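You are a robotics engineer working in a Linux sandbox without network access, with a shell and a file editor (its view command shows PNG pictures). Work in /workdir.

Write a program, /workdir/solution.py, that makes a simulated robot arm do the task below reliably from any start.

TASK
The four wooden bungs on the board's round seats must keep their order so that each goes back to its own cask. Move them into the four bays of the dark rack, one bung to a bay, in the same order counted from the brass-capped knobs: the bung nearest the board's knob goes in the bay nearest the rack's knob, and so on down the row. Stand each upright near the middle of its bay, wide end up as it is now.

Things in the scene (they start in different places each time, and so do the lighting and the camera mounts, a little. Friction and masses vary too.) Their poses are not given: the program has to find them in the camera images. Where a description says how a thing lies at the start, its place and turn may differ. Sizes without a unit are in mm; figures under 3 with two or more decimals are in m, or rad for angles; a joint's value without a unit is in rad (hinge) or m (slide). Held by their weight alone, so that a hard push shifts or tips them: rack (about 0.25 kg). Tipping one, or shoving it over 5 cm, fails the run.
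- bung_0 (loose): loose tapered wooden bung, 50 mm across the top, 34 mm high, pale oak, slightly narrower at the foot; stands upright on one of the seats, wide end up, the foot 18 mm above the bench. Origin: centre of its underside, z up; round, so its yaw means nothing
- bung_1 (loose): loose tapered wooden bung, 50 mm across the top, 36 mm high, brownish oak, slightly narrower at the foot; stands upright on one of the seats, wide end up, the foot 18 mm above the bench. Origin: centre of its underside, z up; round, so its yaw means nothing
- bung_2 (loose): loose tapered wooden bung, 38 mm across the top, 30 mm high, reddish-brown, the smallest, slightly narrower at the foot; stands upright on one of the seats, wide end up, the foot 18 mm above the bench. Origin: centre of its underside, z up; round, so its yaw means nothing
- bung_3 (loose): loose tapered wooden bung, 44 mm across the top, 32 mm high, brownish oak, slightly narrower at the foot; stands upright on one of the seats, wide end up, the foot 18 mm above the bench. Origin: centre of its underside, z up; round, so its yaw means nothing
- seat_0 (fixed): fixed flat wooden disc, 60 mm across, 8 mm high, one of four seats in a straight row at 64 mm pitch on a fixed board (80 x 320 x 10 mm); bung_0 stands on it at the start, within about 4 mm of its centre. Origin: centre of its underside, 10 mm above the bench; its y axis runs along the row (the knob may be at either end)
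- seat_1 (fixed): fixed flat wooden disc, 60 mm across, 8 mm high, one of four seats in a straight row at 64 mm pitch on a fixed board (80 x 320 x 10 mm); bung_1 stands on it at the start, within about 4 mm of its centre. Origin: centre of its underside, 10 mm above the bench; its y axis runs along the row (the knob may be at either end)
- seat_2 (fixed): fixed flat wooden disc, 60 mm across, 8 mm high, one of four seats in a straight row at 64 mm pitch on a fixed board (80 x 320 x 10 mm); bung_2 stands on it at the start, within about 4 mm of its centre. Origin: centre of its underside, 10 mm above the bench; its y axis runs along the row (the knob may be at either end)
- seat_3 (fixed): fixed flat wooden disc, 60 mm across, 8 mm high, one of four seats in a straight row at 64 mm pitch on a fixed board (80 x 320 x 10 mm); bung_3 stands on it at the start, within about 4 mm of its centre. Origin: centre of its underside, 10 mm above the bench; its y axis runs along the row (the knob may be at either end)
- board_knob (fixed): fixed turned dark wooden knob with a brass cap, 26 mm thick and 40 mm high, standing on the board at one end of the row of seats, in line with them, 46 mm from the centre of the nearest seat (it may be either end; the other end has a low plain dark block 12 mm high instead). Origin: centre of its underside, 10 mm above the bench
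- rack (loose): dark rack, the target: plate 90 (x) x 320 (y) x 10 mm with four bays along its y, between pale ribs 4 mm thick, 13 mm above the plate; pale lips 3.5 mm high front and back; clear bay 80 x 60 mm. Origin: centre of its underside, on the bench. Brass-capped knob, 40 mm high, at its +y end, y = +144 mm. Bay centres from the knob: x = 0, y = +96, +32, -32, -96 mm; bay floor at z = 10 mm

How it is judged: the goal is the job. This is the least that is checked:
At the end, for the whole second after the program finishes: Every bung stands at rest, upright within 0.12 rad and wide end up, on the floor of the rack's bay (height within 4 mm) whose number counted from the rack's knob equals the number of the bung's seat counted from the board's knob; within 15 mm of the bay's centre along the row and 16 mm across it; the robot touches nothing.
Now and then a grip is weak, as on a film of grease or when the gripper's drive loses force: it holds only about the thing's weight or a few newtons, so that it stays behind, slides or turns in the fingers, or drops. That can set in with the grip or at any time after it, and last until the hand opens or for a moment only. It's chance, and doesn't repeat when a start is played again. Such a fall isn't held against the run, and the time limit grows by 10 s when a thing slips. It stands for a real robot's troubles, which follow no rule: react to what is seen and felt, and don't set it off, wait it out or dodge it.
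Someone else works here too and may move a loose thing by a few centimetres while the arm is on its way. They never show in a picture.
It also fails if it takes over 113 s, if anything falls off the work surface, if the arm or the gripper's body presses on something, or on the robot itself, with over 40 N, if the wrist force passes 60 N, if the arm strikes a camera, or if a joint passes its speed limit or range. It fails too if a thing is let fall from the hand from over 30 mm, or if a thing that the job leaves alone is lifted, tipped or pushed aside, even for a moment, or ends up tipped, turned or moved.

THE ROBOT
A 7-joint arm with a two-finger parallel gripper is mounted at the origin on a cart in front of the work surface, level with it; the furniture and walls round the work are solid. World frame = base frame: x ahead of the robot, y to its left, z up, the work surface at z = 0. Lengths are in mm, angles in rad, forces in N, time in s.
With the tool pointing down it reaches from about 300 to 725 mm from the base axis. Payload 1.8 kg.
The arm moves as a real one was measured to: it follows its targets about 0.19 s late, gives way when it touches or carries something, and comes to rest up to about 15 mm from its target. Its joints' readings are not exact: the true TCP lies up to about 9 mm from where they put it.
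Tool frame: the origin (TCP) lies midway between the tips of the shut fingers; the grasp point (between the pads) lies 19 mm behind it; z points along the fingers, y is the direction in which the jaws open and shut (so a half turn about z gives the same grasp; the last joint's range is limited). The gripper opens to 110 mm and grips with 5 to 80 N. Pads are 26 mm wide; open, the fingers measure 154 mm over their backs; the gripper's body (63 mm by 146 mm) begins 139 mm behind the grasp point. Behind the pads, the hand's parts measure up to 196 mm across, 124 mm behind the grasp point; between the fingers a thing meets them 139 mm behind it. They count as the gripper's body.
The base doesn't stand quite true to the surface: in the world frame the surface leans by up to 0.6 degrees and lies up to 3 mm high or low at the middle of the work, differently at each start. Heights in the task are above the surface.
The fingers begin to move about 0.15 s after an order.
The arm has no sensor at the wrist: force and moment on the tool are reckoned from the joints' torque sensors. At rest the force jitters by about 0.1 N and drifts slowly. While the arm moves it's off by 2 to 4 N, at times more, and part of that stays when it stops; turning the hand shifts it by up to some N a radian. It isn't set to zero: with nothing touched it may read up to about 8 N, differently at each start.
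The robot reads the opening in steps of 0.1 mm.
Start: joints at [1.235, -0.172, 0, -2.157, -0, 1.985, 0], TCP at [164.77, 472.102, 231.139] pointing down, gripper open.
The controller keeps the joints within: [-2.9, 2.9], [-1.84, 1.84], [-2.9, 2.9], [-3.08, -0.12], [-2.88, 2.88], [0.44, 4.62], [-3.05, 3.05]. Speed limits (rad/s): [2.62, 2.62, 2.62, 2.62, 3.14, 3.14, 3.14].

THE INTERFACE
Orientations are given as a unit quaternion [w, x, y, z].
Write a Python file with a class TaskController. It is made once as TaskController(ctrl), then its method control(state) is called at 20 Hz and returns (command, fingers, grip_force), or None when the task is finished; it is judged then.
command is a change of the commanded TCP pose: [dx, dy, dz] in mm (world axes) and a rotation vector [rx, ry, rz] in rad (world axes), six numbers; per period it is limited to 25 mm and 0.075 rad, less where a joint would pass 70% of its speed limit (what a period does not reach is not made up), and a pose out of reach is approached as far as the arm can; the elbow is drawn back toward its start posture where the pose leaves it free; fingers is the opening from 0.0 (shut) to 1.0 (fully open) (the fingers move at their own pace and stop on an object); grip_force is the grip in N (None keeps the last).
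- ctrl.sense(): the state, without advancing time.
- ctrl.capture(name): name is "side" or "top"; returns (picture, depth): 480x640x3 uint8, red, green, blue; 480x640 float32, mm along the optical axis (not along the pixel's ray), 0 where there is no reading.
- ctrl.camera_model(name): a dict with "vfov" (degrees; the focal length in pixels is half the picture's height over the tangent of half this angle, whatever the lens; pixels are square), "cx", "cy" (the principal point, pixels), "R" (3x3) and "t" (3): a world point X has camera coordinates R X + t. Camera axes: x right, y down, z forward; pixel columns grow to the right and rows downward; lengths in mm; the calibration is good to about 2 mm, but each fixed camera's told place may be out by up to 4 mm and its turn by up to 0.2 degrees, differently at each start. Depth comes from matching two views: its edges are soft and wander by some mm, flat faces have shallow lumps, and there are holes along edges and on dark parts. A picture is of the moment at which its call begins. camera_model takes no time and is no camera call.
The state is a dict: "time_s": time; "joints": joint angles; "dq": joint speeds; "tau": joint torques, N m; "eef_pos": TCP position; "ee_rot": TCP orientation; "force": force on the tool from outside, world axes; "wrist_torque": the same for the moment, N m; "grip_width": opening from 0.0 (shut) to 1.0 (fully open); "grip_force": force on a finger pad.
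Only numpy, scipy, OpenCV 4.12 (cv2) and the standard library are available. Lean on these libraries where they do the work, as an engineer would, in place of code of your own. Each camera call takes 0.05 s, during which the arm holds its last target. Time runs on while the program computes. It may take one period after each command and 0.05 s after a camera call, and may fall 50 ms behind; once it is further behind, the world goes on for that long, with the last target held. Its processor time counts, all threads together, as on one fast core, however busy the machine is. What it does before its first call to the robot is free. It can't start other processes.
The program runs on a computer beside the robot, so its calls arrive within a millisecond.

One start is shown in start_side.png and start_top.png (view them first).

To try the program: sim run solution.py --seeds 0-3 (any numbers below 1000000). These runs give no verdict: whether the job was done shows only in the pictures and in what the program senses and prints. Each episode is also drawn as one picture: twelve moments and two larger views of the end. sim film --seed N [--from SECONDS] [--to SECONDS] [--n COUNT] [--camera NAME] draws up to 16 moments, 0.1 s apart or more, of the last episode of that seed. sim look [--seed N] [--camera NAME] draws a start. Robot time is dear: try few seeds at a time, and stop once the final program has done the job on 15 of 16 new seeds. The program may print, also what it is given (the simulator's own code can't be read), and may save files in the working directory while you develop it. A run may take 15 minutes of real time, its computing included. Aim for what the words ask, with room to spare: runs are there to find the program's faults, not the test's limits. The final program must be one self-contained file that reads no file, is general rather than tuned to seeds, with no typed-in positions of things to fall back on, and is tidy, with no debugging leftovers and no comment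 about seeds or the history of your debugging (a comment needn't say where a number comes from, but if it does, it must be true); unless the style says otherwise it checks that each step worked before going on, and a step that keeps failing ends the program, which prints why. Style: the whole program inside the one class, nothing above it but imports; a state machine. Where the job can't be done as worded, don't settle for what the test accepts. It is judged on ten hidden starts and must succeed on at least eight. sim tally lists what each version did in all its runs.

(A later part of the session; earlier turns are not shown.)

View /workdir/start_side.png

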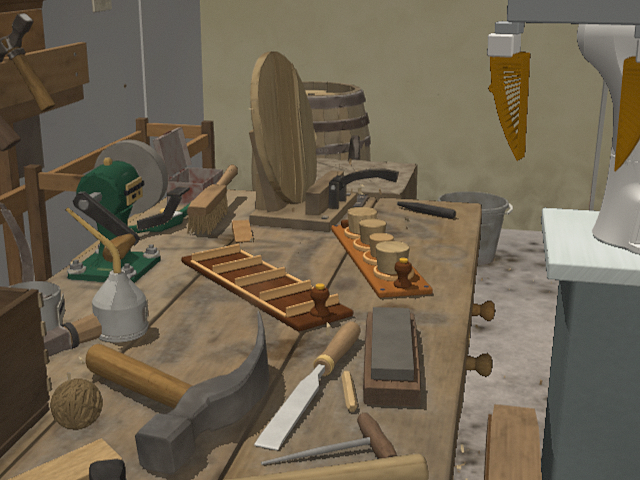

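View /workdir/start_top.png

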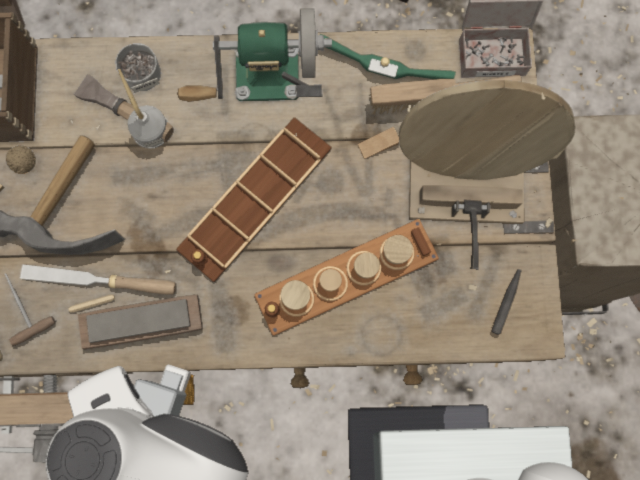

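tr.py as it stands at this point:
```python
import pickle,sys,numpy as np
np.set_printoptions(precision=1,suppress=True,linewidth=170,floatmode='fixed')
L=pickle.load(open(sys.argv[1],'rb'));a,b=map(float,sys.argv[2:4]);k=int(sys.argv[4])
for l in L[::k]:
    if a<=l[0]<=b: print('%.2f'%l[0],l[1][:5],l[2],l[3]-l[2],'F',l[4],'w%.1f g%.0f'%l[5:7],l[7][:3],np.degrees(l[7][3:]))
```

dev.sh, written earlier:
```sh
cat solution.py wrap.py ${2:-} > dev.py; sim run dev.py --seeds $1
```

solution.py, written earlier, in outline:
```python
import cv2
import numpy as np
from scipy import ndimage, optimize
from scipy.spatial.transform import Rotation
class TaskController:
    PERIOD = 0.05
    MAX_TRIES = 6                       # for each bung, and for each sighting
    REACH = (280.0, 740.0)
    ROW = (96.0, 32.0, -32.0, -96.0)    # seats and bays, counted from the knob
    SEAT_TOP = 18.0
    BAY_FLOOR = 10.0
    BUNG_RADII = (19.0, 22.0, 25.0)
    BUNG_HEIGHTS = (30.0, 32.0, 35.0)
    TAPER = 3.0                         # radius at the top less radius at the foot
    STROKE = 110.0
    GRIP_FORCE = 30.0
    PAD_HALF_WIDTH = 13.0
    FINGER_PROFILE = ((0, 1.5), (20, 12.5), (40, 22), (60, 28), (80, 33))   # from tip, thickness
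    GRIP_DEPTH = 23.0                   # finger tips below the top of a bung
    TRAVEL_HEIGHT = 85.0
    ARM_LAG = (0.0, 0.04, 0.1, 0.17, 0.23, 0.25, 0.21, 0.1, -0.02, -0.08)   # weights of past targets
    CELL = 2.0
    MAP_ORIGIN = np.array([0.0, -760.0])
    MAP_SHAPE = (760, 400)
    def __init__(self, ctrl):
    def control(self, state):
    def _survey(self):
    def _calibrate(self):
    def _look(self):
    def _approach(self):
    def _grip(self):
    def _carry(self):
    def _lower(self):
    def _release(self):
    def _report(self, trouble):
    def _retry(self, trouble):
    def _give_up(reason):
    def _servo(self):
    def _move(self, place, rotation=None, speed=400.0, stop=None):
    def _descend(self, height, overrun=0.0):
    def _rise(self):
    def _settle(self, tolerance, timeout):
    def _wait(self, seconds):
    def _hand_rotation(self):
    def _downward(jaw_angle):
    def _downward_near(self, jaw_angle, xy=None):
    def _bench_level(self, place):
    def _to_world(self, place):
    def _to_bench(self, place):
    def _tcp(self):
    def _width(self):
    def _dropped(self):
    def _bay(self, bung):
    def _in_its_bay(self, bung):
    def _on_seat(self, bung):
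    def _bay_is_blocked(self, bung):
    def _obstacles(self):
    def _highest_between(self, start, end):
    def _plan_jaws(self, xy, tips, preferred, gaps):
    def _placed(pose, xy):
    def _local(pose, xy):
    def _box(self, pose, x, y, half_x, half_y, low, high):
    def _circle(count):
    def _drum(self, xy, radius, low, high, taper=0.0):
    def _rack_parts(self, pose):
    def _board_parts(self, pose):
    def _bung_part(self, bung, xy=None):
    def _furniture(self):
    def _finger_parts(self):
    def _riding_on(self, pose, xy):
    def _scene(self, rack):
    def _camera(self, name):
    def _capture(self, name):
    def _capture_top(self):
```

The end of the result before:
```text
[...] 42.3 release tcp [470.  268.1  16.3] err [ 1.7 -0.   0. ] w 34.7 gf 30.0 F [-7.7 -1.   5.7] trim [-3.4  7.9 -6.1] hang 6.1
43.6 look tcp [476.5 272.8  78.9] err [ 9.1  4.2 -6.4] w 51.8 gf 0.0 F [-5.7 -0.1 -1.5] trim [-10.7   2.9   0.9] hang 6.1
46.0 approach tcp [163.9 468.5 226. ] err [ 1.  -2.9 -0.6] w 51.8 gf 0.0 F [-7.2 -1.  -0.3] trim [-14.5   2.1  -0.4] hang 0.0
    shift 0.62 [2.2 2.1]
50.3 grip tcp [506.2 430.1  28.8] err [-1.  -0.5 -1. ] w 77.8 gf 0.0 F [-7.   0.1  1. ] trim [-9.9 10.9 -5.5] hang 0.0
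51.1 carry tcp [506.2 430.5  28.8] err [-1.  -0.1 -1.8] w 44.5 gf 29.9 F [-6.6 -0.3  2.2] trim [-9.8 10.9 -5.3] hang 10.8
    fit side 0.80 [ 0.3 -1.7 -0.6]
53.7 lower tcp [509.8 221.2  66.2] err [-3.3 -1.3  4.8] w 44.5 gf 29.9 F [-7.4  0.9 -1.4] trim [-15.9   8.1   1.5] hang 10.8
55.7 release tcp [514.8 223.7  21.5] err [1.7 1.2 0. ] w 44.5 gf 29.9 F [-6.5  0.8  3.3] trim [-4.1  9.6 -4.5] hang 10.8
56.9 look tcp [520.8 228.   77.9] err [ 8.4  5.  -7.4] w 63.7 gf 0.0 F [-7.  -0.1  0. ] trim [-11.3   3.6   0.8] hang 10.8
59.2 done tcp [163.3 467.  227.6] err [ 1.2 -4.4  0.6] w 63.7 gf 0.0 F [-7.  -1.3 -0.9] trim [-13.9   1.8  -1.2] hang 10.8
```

```bash
cd /workdir; python3 tr.py logs/51904710.pkl 24.6 26.3 1|cut -c1-100; echo; python3 tr.py logs/51904710.pkl 50.4 56 3|cut -c1-100; echo;  python3 tr.py logs/52074820.pkl 52.3 54 1|cut -c1-100
cat > ex2.py <<'E'
B2=TaskController
class TaskController(B2):
    def snap(s,k):
        pickle.dump(dict(now=s.now,side=s.ctrl.capture('side')[0],top=s.ctrl.capture('top')[0],me={k:v for k,v in s.__dict__.items() if k in('bench','cameras','hand_error')}),open('d2/f%s.pkl'%k,'wb'))
    def _sight_fingers(s):
        r=super()._sight_fingers();s.snap('c');return r
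    def _bung_has_moved(s):
        r=super()._bung_has_moved();s.snap('h');return r
    def _grip(s):
        s.snap('g0');yield from super()._grip();s.snap('g1');return 'failed'
E
bash dev.sh 4 ex2.py; cat > v4.py <<'E'
import pickle,numpy as np,cv2
from solution import TaskController as T
o=[]
for k,n in(('c','top'),('c','side'),('h','side'),('g0','side'),('g1','side')):
    d=pickle.load(open('d2/f%s.pkl'%k,'rb'));c=T.__new__(T);c.__dict__.update(d['me']);c.now=d['now']
    u=(c._project(n,c._tcp())-[55,90]).astype(int)
    col=[]
    for im in(d[n][...,::-1],cv2.cvtColor(c._finger_pixels(n,d[n].astype('f4'))*160,cv2.COLOR_GRAY2BGR)):
        im=cv2.resize(im[u[1]:u[1]+120,u[0]:u[0]+110],None,fx=4,fy=4,interpolation=cv2.INTER_NEAREST)
        for P,_ in c._finger_parts():cv2.polylines(im,[cv2.convexHull(np.rint((c._project(n,P)-u+.5)*4-.5).astype('i4'))],True,(255,255,0),1)
        col.append(im)
    o.append(np.vstack(col))
cv2.imwrite('a.png',np.hstack(o))
E
python3 v4.py
```

View /workdir/a.png

```text
24.63 grip [526.3 288.2  29.9] [-1.0 -0.2 -1.3] F [ 0.7 -1.4  1.0] w74.3 g0 [ 3.7  1.8 -1.7] [ 0.0 -
24.68 grip [526.3 288.2  29.9] [-1.0 -0.3 -1.3] F [ 0.6 -1.2  1.1] w70.0 g0 [ 3.7  1.8 -1.7] [ 0.0 -
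24.73 grip [526.3 288.2  29.9] [-1.0 -0.3 -1.3] F [ 0.6 -1.4  1.0] w65.2 g0 [ 3.7  1.8 -1.7] [ 0.0 -
24.78 grip [526.3 288.2  29.9] [-0.9 -0.3 -1.3] F [ 0.4 -1.5  0.9] w60.3 g0 [ 3.7  1.8 -1.7] [ 0.0 -
24.83 grip [526.3 288.2  29.9] [-0.9 -0.3 -1.3] F [ 0.5 -1.4  1.0] w55.3 g0 [ 3.7  1.8 -1.7] [ 0.0 -
24.88 grip [526.3 288.2  29.9] [-0.9 -0.3 -1.3] F [ 0.4 -1.3  0.7] w50.3 g0 [ 3.7  1.8 -1.7] [ 0.0 -
24.93 grip [526.3 288.2  29.9] [-0.9 -0.3 -1.3] F [ 0.7 -1.2  0.7] w45.3 g6 [ 3.7  1.8 -1.7] [ 0.0 -
24.98 grip [526.3 288.2  29.9] [-0.9 -0.3 -1.3] F [ 0.5 -1.1  1.0] w43.8 g30 [ 3.7  1.8 -1.7] [ 0.0 
25.03 grip [526.3 288.2  29.9] [-0.9 -0.3 -1.3] F [ 0.4 -1.1  1.5] w43.8 g30 [ 3.7  1.8 -1.7] [ 0.0 
25.08 grip [526.3 288.2  29.9] [-0.9 -0.3 -1.3] F [ 0.3 -1.0  1.8] w43.8 g30 [ 3.7  1.8 -1.7] [ 0.0 
25.13 grip [526.3 288.2  29.9] [-0.8 -0.3 -1.3] F [ 0.5 -0.8  0.8] w43.3 g12 [ 3.7  1.8 -1.7] [ 0.0 
25.18 grip [526.3 288.2  29.9] [-0.8 -0.2 -1.3] F [ 0.6 -1.0  1.0] w45.7 g2 [ 3.7  1.8 -1.7] [ 0.0 -
25.23 carry [526.3 288.2  30.8] [-0.8 -0.3 -2.2] F [ 0.5 -0.8  0.8] w46.3 g1 [ 3.8  1.8 -1.5] [-0.0 
25.28 carry [526.2 288.2  33.2] [-0.8 -0.3 -4.6] F [ 0.5 -0.8  0.7] w46.4 g1 [ 4.0  1.9 -1.3] [-0.0 
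25.33 carry [526.1 288.1  36.9] [-0.7 -0.3 -8.3] F [ 0.6 -1.1  1.0] w46.4 g1 [ 4.1  1.9 -1.1] [-0.0 
25.38 carry [526.1 288.1  41.4] [ -0.6  -0.2 -12.8] F [ 0.5 -0.8  0.6] w46.4 g1 [ 4.2  2.0 -0.9] [-0
25.43 carry [526.0 288.1  46.6] [ -0.4  -0.2 -17.9] F [ 0.3 -1.2  0.5] w46.4 g1 [ 4.3  2.0 -0.6] [-0
25.48 carry [525.8 288.1  52.1] [  0.3   0.1 -22.9] F [ 0.7 -1.5 -0.1] w46.4 g1 [ 4.3  2.0 -0.3] [-0
25.53 carry [525.7 288.0  57.6] [  1.5   0.7 -27.4] F [-0.2 -1.6 -1.4] w46.4 g1 [4.2 2.0 0.1] [-0.1 
25.58 carry [525.6 288.0  62.7] [  3.2   1.6 -30.6] F [ 0.5 -1.8 -2.1] w41.6 g30 [3.9 1.8 0.6] [-0.1
25.63 carry [525.6 288.0  67.3] [  5.3   2.8 -32.2] F [ 0.6 -3.0 -1.2] w41.5 g30 [3.5 1.6 1.1] [-0.2
25.68 carry [525.5 287.9  70.9] [  7.1   3.9 -31.9] F [ 0.5 -3.2 -1.3] w41.5 g30 [3.0 1.3 1.6] [-0.2
25.73 carry [525.4 287.9  73.3] [  8.1   4.6 -29.5] F [ 0.6 -1.8 -0.6] w41.5 g30 [2.5 0.9 2.1] [-0.3
25.78 carry [525.4 287.9  74.2] [  8.5   5.0 -24.9] F [ 1.2 -1.7 -1.7] w41.5 g30 [2.0 0.4 2.6] [-0.3
25.83 carry [525.4 287.9  74.2] [  8.5   5.3 -19.2] F [ 2.4 -2.7 -0.9] w41.5 g30 [ 1.3 -0.1  3.3] [-
25.88 carry [525.4 287.9  74.2] [  8.3   5.3 -13.6] F [ 0.9 -1.6  0.4] w41.5 g30 [ 0.6 -0.7  4.0] [-
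25.93 carry [525.4 287.9  74.2] [ 8.0  5.2 -8.5] F [ 1.4 -1.6 -0.4] w41.5 g30 [-0.2 -1.5  4.6] [-0.5
25.98 carry [524.7 287.9  74.2] [ 8.3  4.9 -4.5] F [ 1.6 -1.9 -2.2] w41.5 g30 [-1.1 -2.2  5.1] [-0.6
26.03 carry [522.4 287.8  74.2] [ 9.9  4.4 -1.5] F [ 0.1 -2.0 -0.8] w41.5 g30 [-2.0 -2.8  5.3] [-0.7
26.08 carry [518.9 287.7  74.1] [12.6  3.9  0.4] F [ 0.6 -1.5 -1.4] w41.5 g30 [-2.9 -3.4  5.3] [-0.8
26.13 carry [514.1 287.5  74.1] [16.5  3.3  1.5] F [ 1.3 -0.5 -0.9] w41.5 g30 [-3.7 -3.8  5.2] [-0.9
26.18 carry [508.3 287.4  74.1] [21.3  2.9  1.9] F [ 2.0 -1.1 -0.9] w41.5 g30 [-4.4 -4.1  5.0] [-1.0
26.23 carry [501.5 287.1  74.0] [26.7  2.7  1.9] F [ 1.5 -0.9 -0.7] w41.5 g30 [-4.9 -4.4  4.8] [-1.0
26.28 carry [493.9 286.9  73.9] [32.5  2.8  1.5] F [ 2.4 -1.2 -0.5] w41.5 g30 [-5.4 -4.6  4.7] [-1.0

50.50 grip [435.7 378.7  24.8] [-0.7  0.0 -0.8] F [ 1.3 -2.8  1.5] w33.8 g30 [-1.2  6.4 -2.8] [ 1.3 
50.65 grip [435.7 378.7  24.8] [-0.7  0.0 -0.8] F [ 1.4 -2.9  1.5] w33.8 g30 [-1.2  6.4 -2.8] [ 1.3 
50.80 carry [435.7 378.8  28.0] [-0.7  0.1 -4.1] F [ 1.3 -2.8  1.7] w33.8 g30 [-0.9  6.3 -2.5] [ 1.3
50.95 carry [435.4 378.8  40.6] [ -0.4   0.0 -16.7] F [ 1.3 -2.8  1.3] w33.8 g30 [-0.6  6.3 -2.0] [ 
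51.10 carry [435.1 378.8  54.8] [  1.0   1.3 -28.9] F [ 1.0 -3.1  0.1] w33.8 g30 [-0.6  6.1 -0.7] [ 
51.25 carry [435.0 378.8  61.5] [  5.0   5.1 -25.7] F [ 1.3 -1.7 -1.7] w33.8 g30 [-1.5  5.0  1.0] [1
51.40 carry [435.0 378.8  61.5] [  5.9   6.2 -11.5] F [ 0.6 -0.9 -0.7] w34.0 g25 [-3.6  2.8  3.2] [0
51.55 carry [435.3 373.0  61.5] [ 4.1 10.9 -2.4] F [ 1.4 -1.4 -1.0] w34.4 g21 [-5.9  0.3  5.2] [0.2 
51.70 carry [436.0 357.4  61.5] [ 0.9 23.4  0.2] F [-0.5 -2.0 -1.3] w34.4 g21 [-7.0 -1.4  5.5] [-0.1
51.85 carry [437.2 334.6  61.4] [ 0.3 38.4  0.4] F [ 0.2  0.4 -1.5] w34.4 g21 [-7.5 -2.5  5.4] [-0.3
52.00 carry [438.5 307.0  61.3] [ 0.4 47.1 -1.0] F [ 0.9  1.1 -1.1] w34.4 g21 [-7.9 -3.3  5.5] [-0.3
52.15 carry [440.0 277.3  61.2] [-0.1 48.1 -1.6] F [ 1.5 -0.1 -0.7] w34.4 g21 [-8.2 -3.5  5.8] [-0.2
52.30 carry [441.4 248.0  61.1] [-1.6 44.8 -0.6] F [ 1.3 -0.6  0.3] w34.4 g21 [-8.4 -3.1  5.9] [-0.1
52.45 carry [442.7 221.7  61.0] [-2.6 39.8  0.8] F [ 0.2 -0.7  0.1] w34.4 g21 [-8.4 -2.4  5.9] [0.0 
52.60 carry [443.7 201.0  60.9] [-3.5 32.4  1.4] F [-0.5 -1.9 -0.1] w34.4 g21 [-8.2 -1.6  5.7] [0.2 
52.75 carry [444.3 188.4  60.9] [-4.3 21.6  1.5] F [ 1.6 -2.0  0.1] w34.4 g21 [-7.8 -0.7  5.5] [0.3 
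52.90 carry [444.4 185.7  60.9] [-4.7  8.0  1.6] F [ 1.0 -1.3  0.5] w34.4 g21 [-6.7  0.2  5.0] [ 0.3
53.05 carry [444.4 185.7  60.9] [-4.9  1.1  1.7] F [ 0.1 -1.8  0.0] w34.4 g21 [-4.7  0.5  4.3] [ 0.4
53.20 carry [444.4 185.7  60.9] [-4.1  1.3  1.6] F [ 0.6 -1.8 -0.8] w34.4 g21 [-2.7 -0.1  3.6] [ 0.3
53.35 carry [444.4 185.7  60.9] [-2.6  2.2  1.0] F [ 0.4 -0.7  0.5] w34.4 g21 [-1.3 -1.0  3.1] [ 0.2
53.66 lower [444.4 185.7  50.4] [-1.0  1.0 10.8] F [ 0.1 -1.5 -0.2] w34.4 g21 [-0.7 -1.7  2.8] [ 0.1
53.81 lower [444.4 185.7  40.8] [-0.7  0.7 18.5] F [-0.0 -2.3  0.4] w34.4 g21 [-0.5 -2.0  2.3] [-0.0
53.96 lower [444.4 185.7  33.9] [-1.9 -0.4 18.8] F [ 1.5 -1.6  1.2] w34.4 g21 [ 0.1 -2.0  0.9] [-0.2
54.11 lower [444.4 185.7  28.8] [-2.8 -1.4 14.4] F [ 1.1 -3.2  1.6] w34.4 g21 [ 1.1 -1.5 -1.2] [-0.2
54.26 lower [444.4 185.7  25.1] [-2.8 -2.0  9.1] F [ 0.9 -3.1  1.7] w34.4 g21 [ 2.2 -0.8 -2.5] [-0.2
54.41 lower [444.4 185.7  21.8] [-3.0 -2.4  5.1] F [-0.1 -1.7  1.6] w34.4 g21 [ 3.5  0.2 -2.6] [-0.2
54.56 lower [444.4 185.7  18.5] [-2.9 -2.6  3.4] F [ 0.9 -1.8  0.7] w34.4 g21 [ 4.8  1.3 -1.9] [-0.1
54.71 lower [444.4 185.7  15.2] [-2.3 -2.5  3.8] F [ 0.4 -1.7  1.3] w34.4 g21 [ 5.9  2.5 -1.1] [ 0.1
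54.86 lower [444.4 185.7  11.9] [-0.9 -2.0  5.1] F [-0.4 -2.4  1.0] w34.4 g21 [ 6.5  3.4 -0.7] [ 0.2
55.01 lower [444.4 185.7   8.6] [ 0.5 -1.5  6.2] F [-0.3 -2.9  0.4] w34.4 g21 [ 6.4  4.1 -0.9] [ 0.3
55.16 lower [444.4 185.7   5.3] [ 1.7 -0.9  8.2] F [ 0.1 -2.5  2.7] w34.5 g21 [ 5.8  4.6 -1.7] [ 0.4
55.31 lower [444.4 185.7   3.2] [ 2.4 -0.5  8.7] F [ 0.2 -3.0  3.7] w34.5 g21 [ 4.8  4.9 -3.4] [ 0.5
55.46 lower [444.4 185.7   3.2] [3.1 0.1 5.9] F [-1.4 -2.4  7.9] w34.7 g22 [ 3.6  4.9 -5.4] [ 0.6 -0
55.61 relea [444.4 185.7   9.3] [ 4.1  0.8 -0.1] F [-1.3 -3.0  6.4] w34.7 g21 [ 3.1  4.9 -6.2] [ 0.6
55.76 relea [444.4 185.7   9.3] [4.7 0.9 0.2] F [-1.9 -3.6  6.1] w42.9 g2 [ 3.1  4.9 -6.2] [ 0.6 -0.
55.91 relea [444.4 185.7   9.3] [4.8 0.7 0.1] F [-2.2 -3.2  5.9] w50.6 g2 [ 3.1  4.9 -6.2] [ 0.6 -0.

52.33 lower [584.4 196.8  65.6] [2.4 0.0 1.2] F [-2.7 -0.9 -3.2] w44.4 g30 [-0.5  2.6  0.6] [-0.7  0
52.48 lower [584.4 196.8  62.1] [2.6 0.8 5.0] F [-2.3 -0.8 -3.6] w45.0 g7 [-0.9  2.5  0.9] [-0.7  0.
52.52 lower [584.4 196.8  58.6] [2.5 0.9 8.5] F [-2.1 -1.1 -3.5] w46.2 g3 [-1.3  2.4  1.1] [-0.7  0.
52.58 lower [584.4 196.8  55.1] [ 2.4  1.0 12.0] F [-2.3 -0.8 -3.6] w46.3 g3 [-1.6  2.2  1.3] [-0.7 
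52.62 lower [584.4 196.8  51.9] [ 2.2  1.0 14.7] F [-2.1 -0.8 -3.6] w42.1 g30 [-1.9  2.1  1.4] [-0.7
52.67 lower [584.4 196.8  49.0] [ 1.7  0.9 16.5] F [-2.2 -1.5 -3.4] w42.1 g30 [-2.1  2.0  1.4] [-0.7
52.73 lower [584.4 196.8  46.4] [ 1.1  0.8 17.4] F [-2.7 -2.2 -3.0] w42.1 g30 [-2.2  1.9  1.3] [-0.7
52.77 lower [584.4 196.8  44.1] [ 0.1  0.5 17.5] F [-2.9 -1.4 -3.0] w42.1 g30 [-2.2  1.8  1.0] [-0.7
52.83 lower [584.4 196.8  42.0] [-1.0  0.1 16.9] F [-3.2 -1.6 -3.9] w42.1 g30 [-2.1  1.8  0.6] [-0.7
52.88 lower [584.4 196.8  40.1] [-2.3 -0.3 15.9] F [-2.9 -1.6 -3.0] w42.1 g30 [-1.8  1.9  0.2] [-0.7
52.92 lower [584.4 196.8  38.4] [-3.1 -0.6 14.6] F [-3.1 -1.5 -4.0] w42.1 g30 [-1.4  1.9 -0.3] [-0.6
52.98 lower [584.4 196.8  36.9] [-3.4 -0.7 13.2] F [-3.9 -1.5 -2.6] w42.1 g30 [-1.0  2.0 -0.8] [-0.6
53.02 lower [584.4 196.8  35.5] [-3.2 -0.6 11.7] F [-2.9 -1.6 -3.1] w42.1 g30 [-0.5  2.1 -1.2] [-0.5
53.08 lower [584.4 196.8  34.2] [-2.9 -0.5 10.2] F [-2.9 -1.2 -3.8] w42.1 g30 [-0.1  2.2 -1.6] [-0.5
53.12 lower [584.4 196.8  33.1] [-2.5 -0.4  8.7] F [-3.1 -0.2 -3.7] w42.1 g30 [ 0.2  2.2 -1.8] [-0.5
53.17 lower [584.4 196.8  32.0] [-2.0 -0.3  7.4] F [-2.7 -1.3 -4.3] w42.1 g30 [ 0.5  2.3 -1.9] [-0.4
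53.23 lower [584.4 196.8  30.9] [-1.6 -0.2  6.3] F [-2.6 -1.3 -3.9] w42.1 g30 [ 0.7  2.3 -2.0] [-0.4
53.27 lower [584.4 196.8  29.8] [-1.2  0.0  5.5] F [-3.1 -0.9 -4.8] w42.1 g30 [ 0.9  2.3 -2.0] [-0.4
53.33 lower [584.4 196.8  28.7] [-0.8  0.1  5.0] F [-3.9  0.4 -3.3] w42.1 g30 [ 1.0  2.3 -1.9] [-0.4
53.38 lower [584.4 196.8  27.6] [-0.4  0.3  4.7] F [-3.4 -0.1 -4.3] w42.1 g30 [ 1.1  2.2 -1.8] [-0.4
53.42 lower [584.4 196.8  26.5] [-0.2  0.4  4.6] F [-2.5 -0.4 -5.0] w42.1 g30 [ 1.1  2.2 -1.7] [-0.4
53.48 lower [584.4 196.8  25.4] [-0.0  0.5  4.7] F [-2.9 -1.0 -5.4] w42.1 g30 [ 1.1  2.1 -1.5] [-0.4
53.52 lower [584.4 196.8  24.3] [0.1 0.6 4.9] F [-4.0 -0.3 -1.8] w42.1 g30 [ 1.1  2.0 -1.5] [-0.4 -1
53.58 lower [584.4 196.8  23.2] [0.1 0.8 5.9] F [-4.0 -1.1 -1.4] w42.1 g30 [ 1.1  1.9 -1.5] [-0.4 -1
53.62 lower [584.4 196.8  22.1] [0.2 0.9 7.0] F [-4.2 -0.6 -1.5] w42.1 g30 [ 1.0  1.8 -1.7] [-0.4 -1
53.67 lower [584.4 196.8  21.0] [0.5 0.9 8.1] F [-4.4 -0.6 -0.6] w42.1 g30 [ 1.0  1.7 -2.1] [-0.4 -1
53.73 lower [584.4 196.8  19.9] [0.6 0.9 9.1] F [-4.7 -0.8  0.7] w42.1 g30 [ 0.9  1.5 -2.6] [-0.4 -1
53.77 relea [584.4 196.8  29.0] [0.6 0.9 0.0] F [-4.9 -0.4  1.7] w42.1 g30 [ 0.9  1.5 -2.6] [-0.4 -1
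53.83 relea [584.4 196.8  29.0] [ 0.7  1.0 -0.1] F [-5.1 -0.5  2.7] w42.1 g30 [ 0.9  1.5 -2.6] [-0.4
53.88 relea [584.4 196.8  29.0] [ 0.7  1.0 -0.1] F [-5.1 -0.7  2.6] w42.1 g30 [ 0.9  1.5 -2.6] [-0.4
53.92 relea [584.4 196.8  29.0] [0.8 1.0 0.2] F [-3.9 -0.8 -0.8] w42.1 g30 [ 0.9  1.5 -2.6] [-0.4 -1
53.98 relea [584.4 196.8  29.0] [1.0 1.0 0.2] F [-2.8 -0.4 -4.3] w51.2 g0 [ 0.9  1.5 -2.6] [-0.4 -1.
seed 4: ran (12.69 s, 0.54 s of it while the program computed)
  peaks (forces smoothed over 0.04 s; joint_speed as a share of its limit): {'wrist_N': 1.39, 'joint_speed': 0.55}
  printed:
    tag 205149520 final [array([-207.5, -101. ]), array([-184.3,   22.5]), array([-169.5,  148.1]), array([-146.2,  275.2])]
seed 4 drawn, picture: /workdir/pics/film_18_4.png
1 run
```

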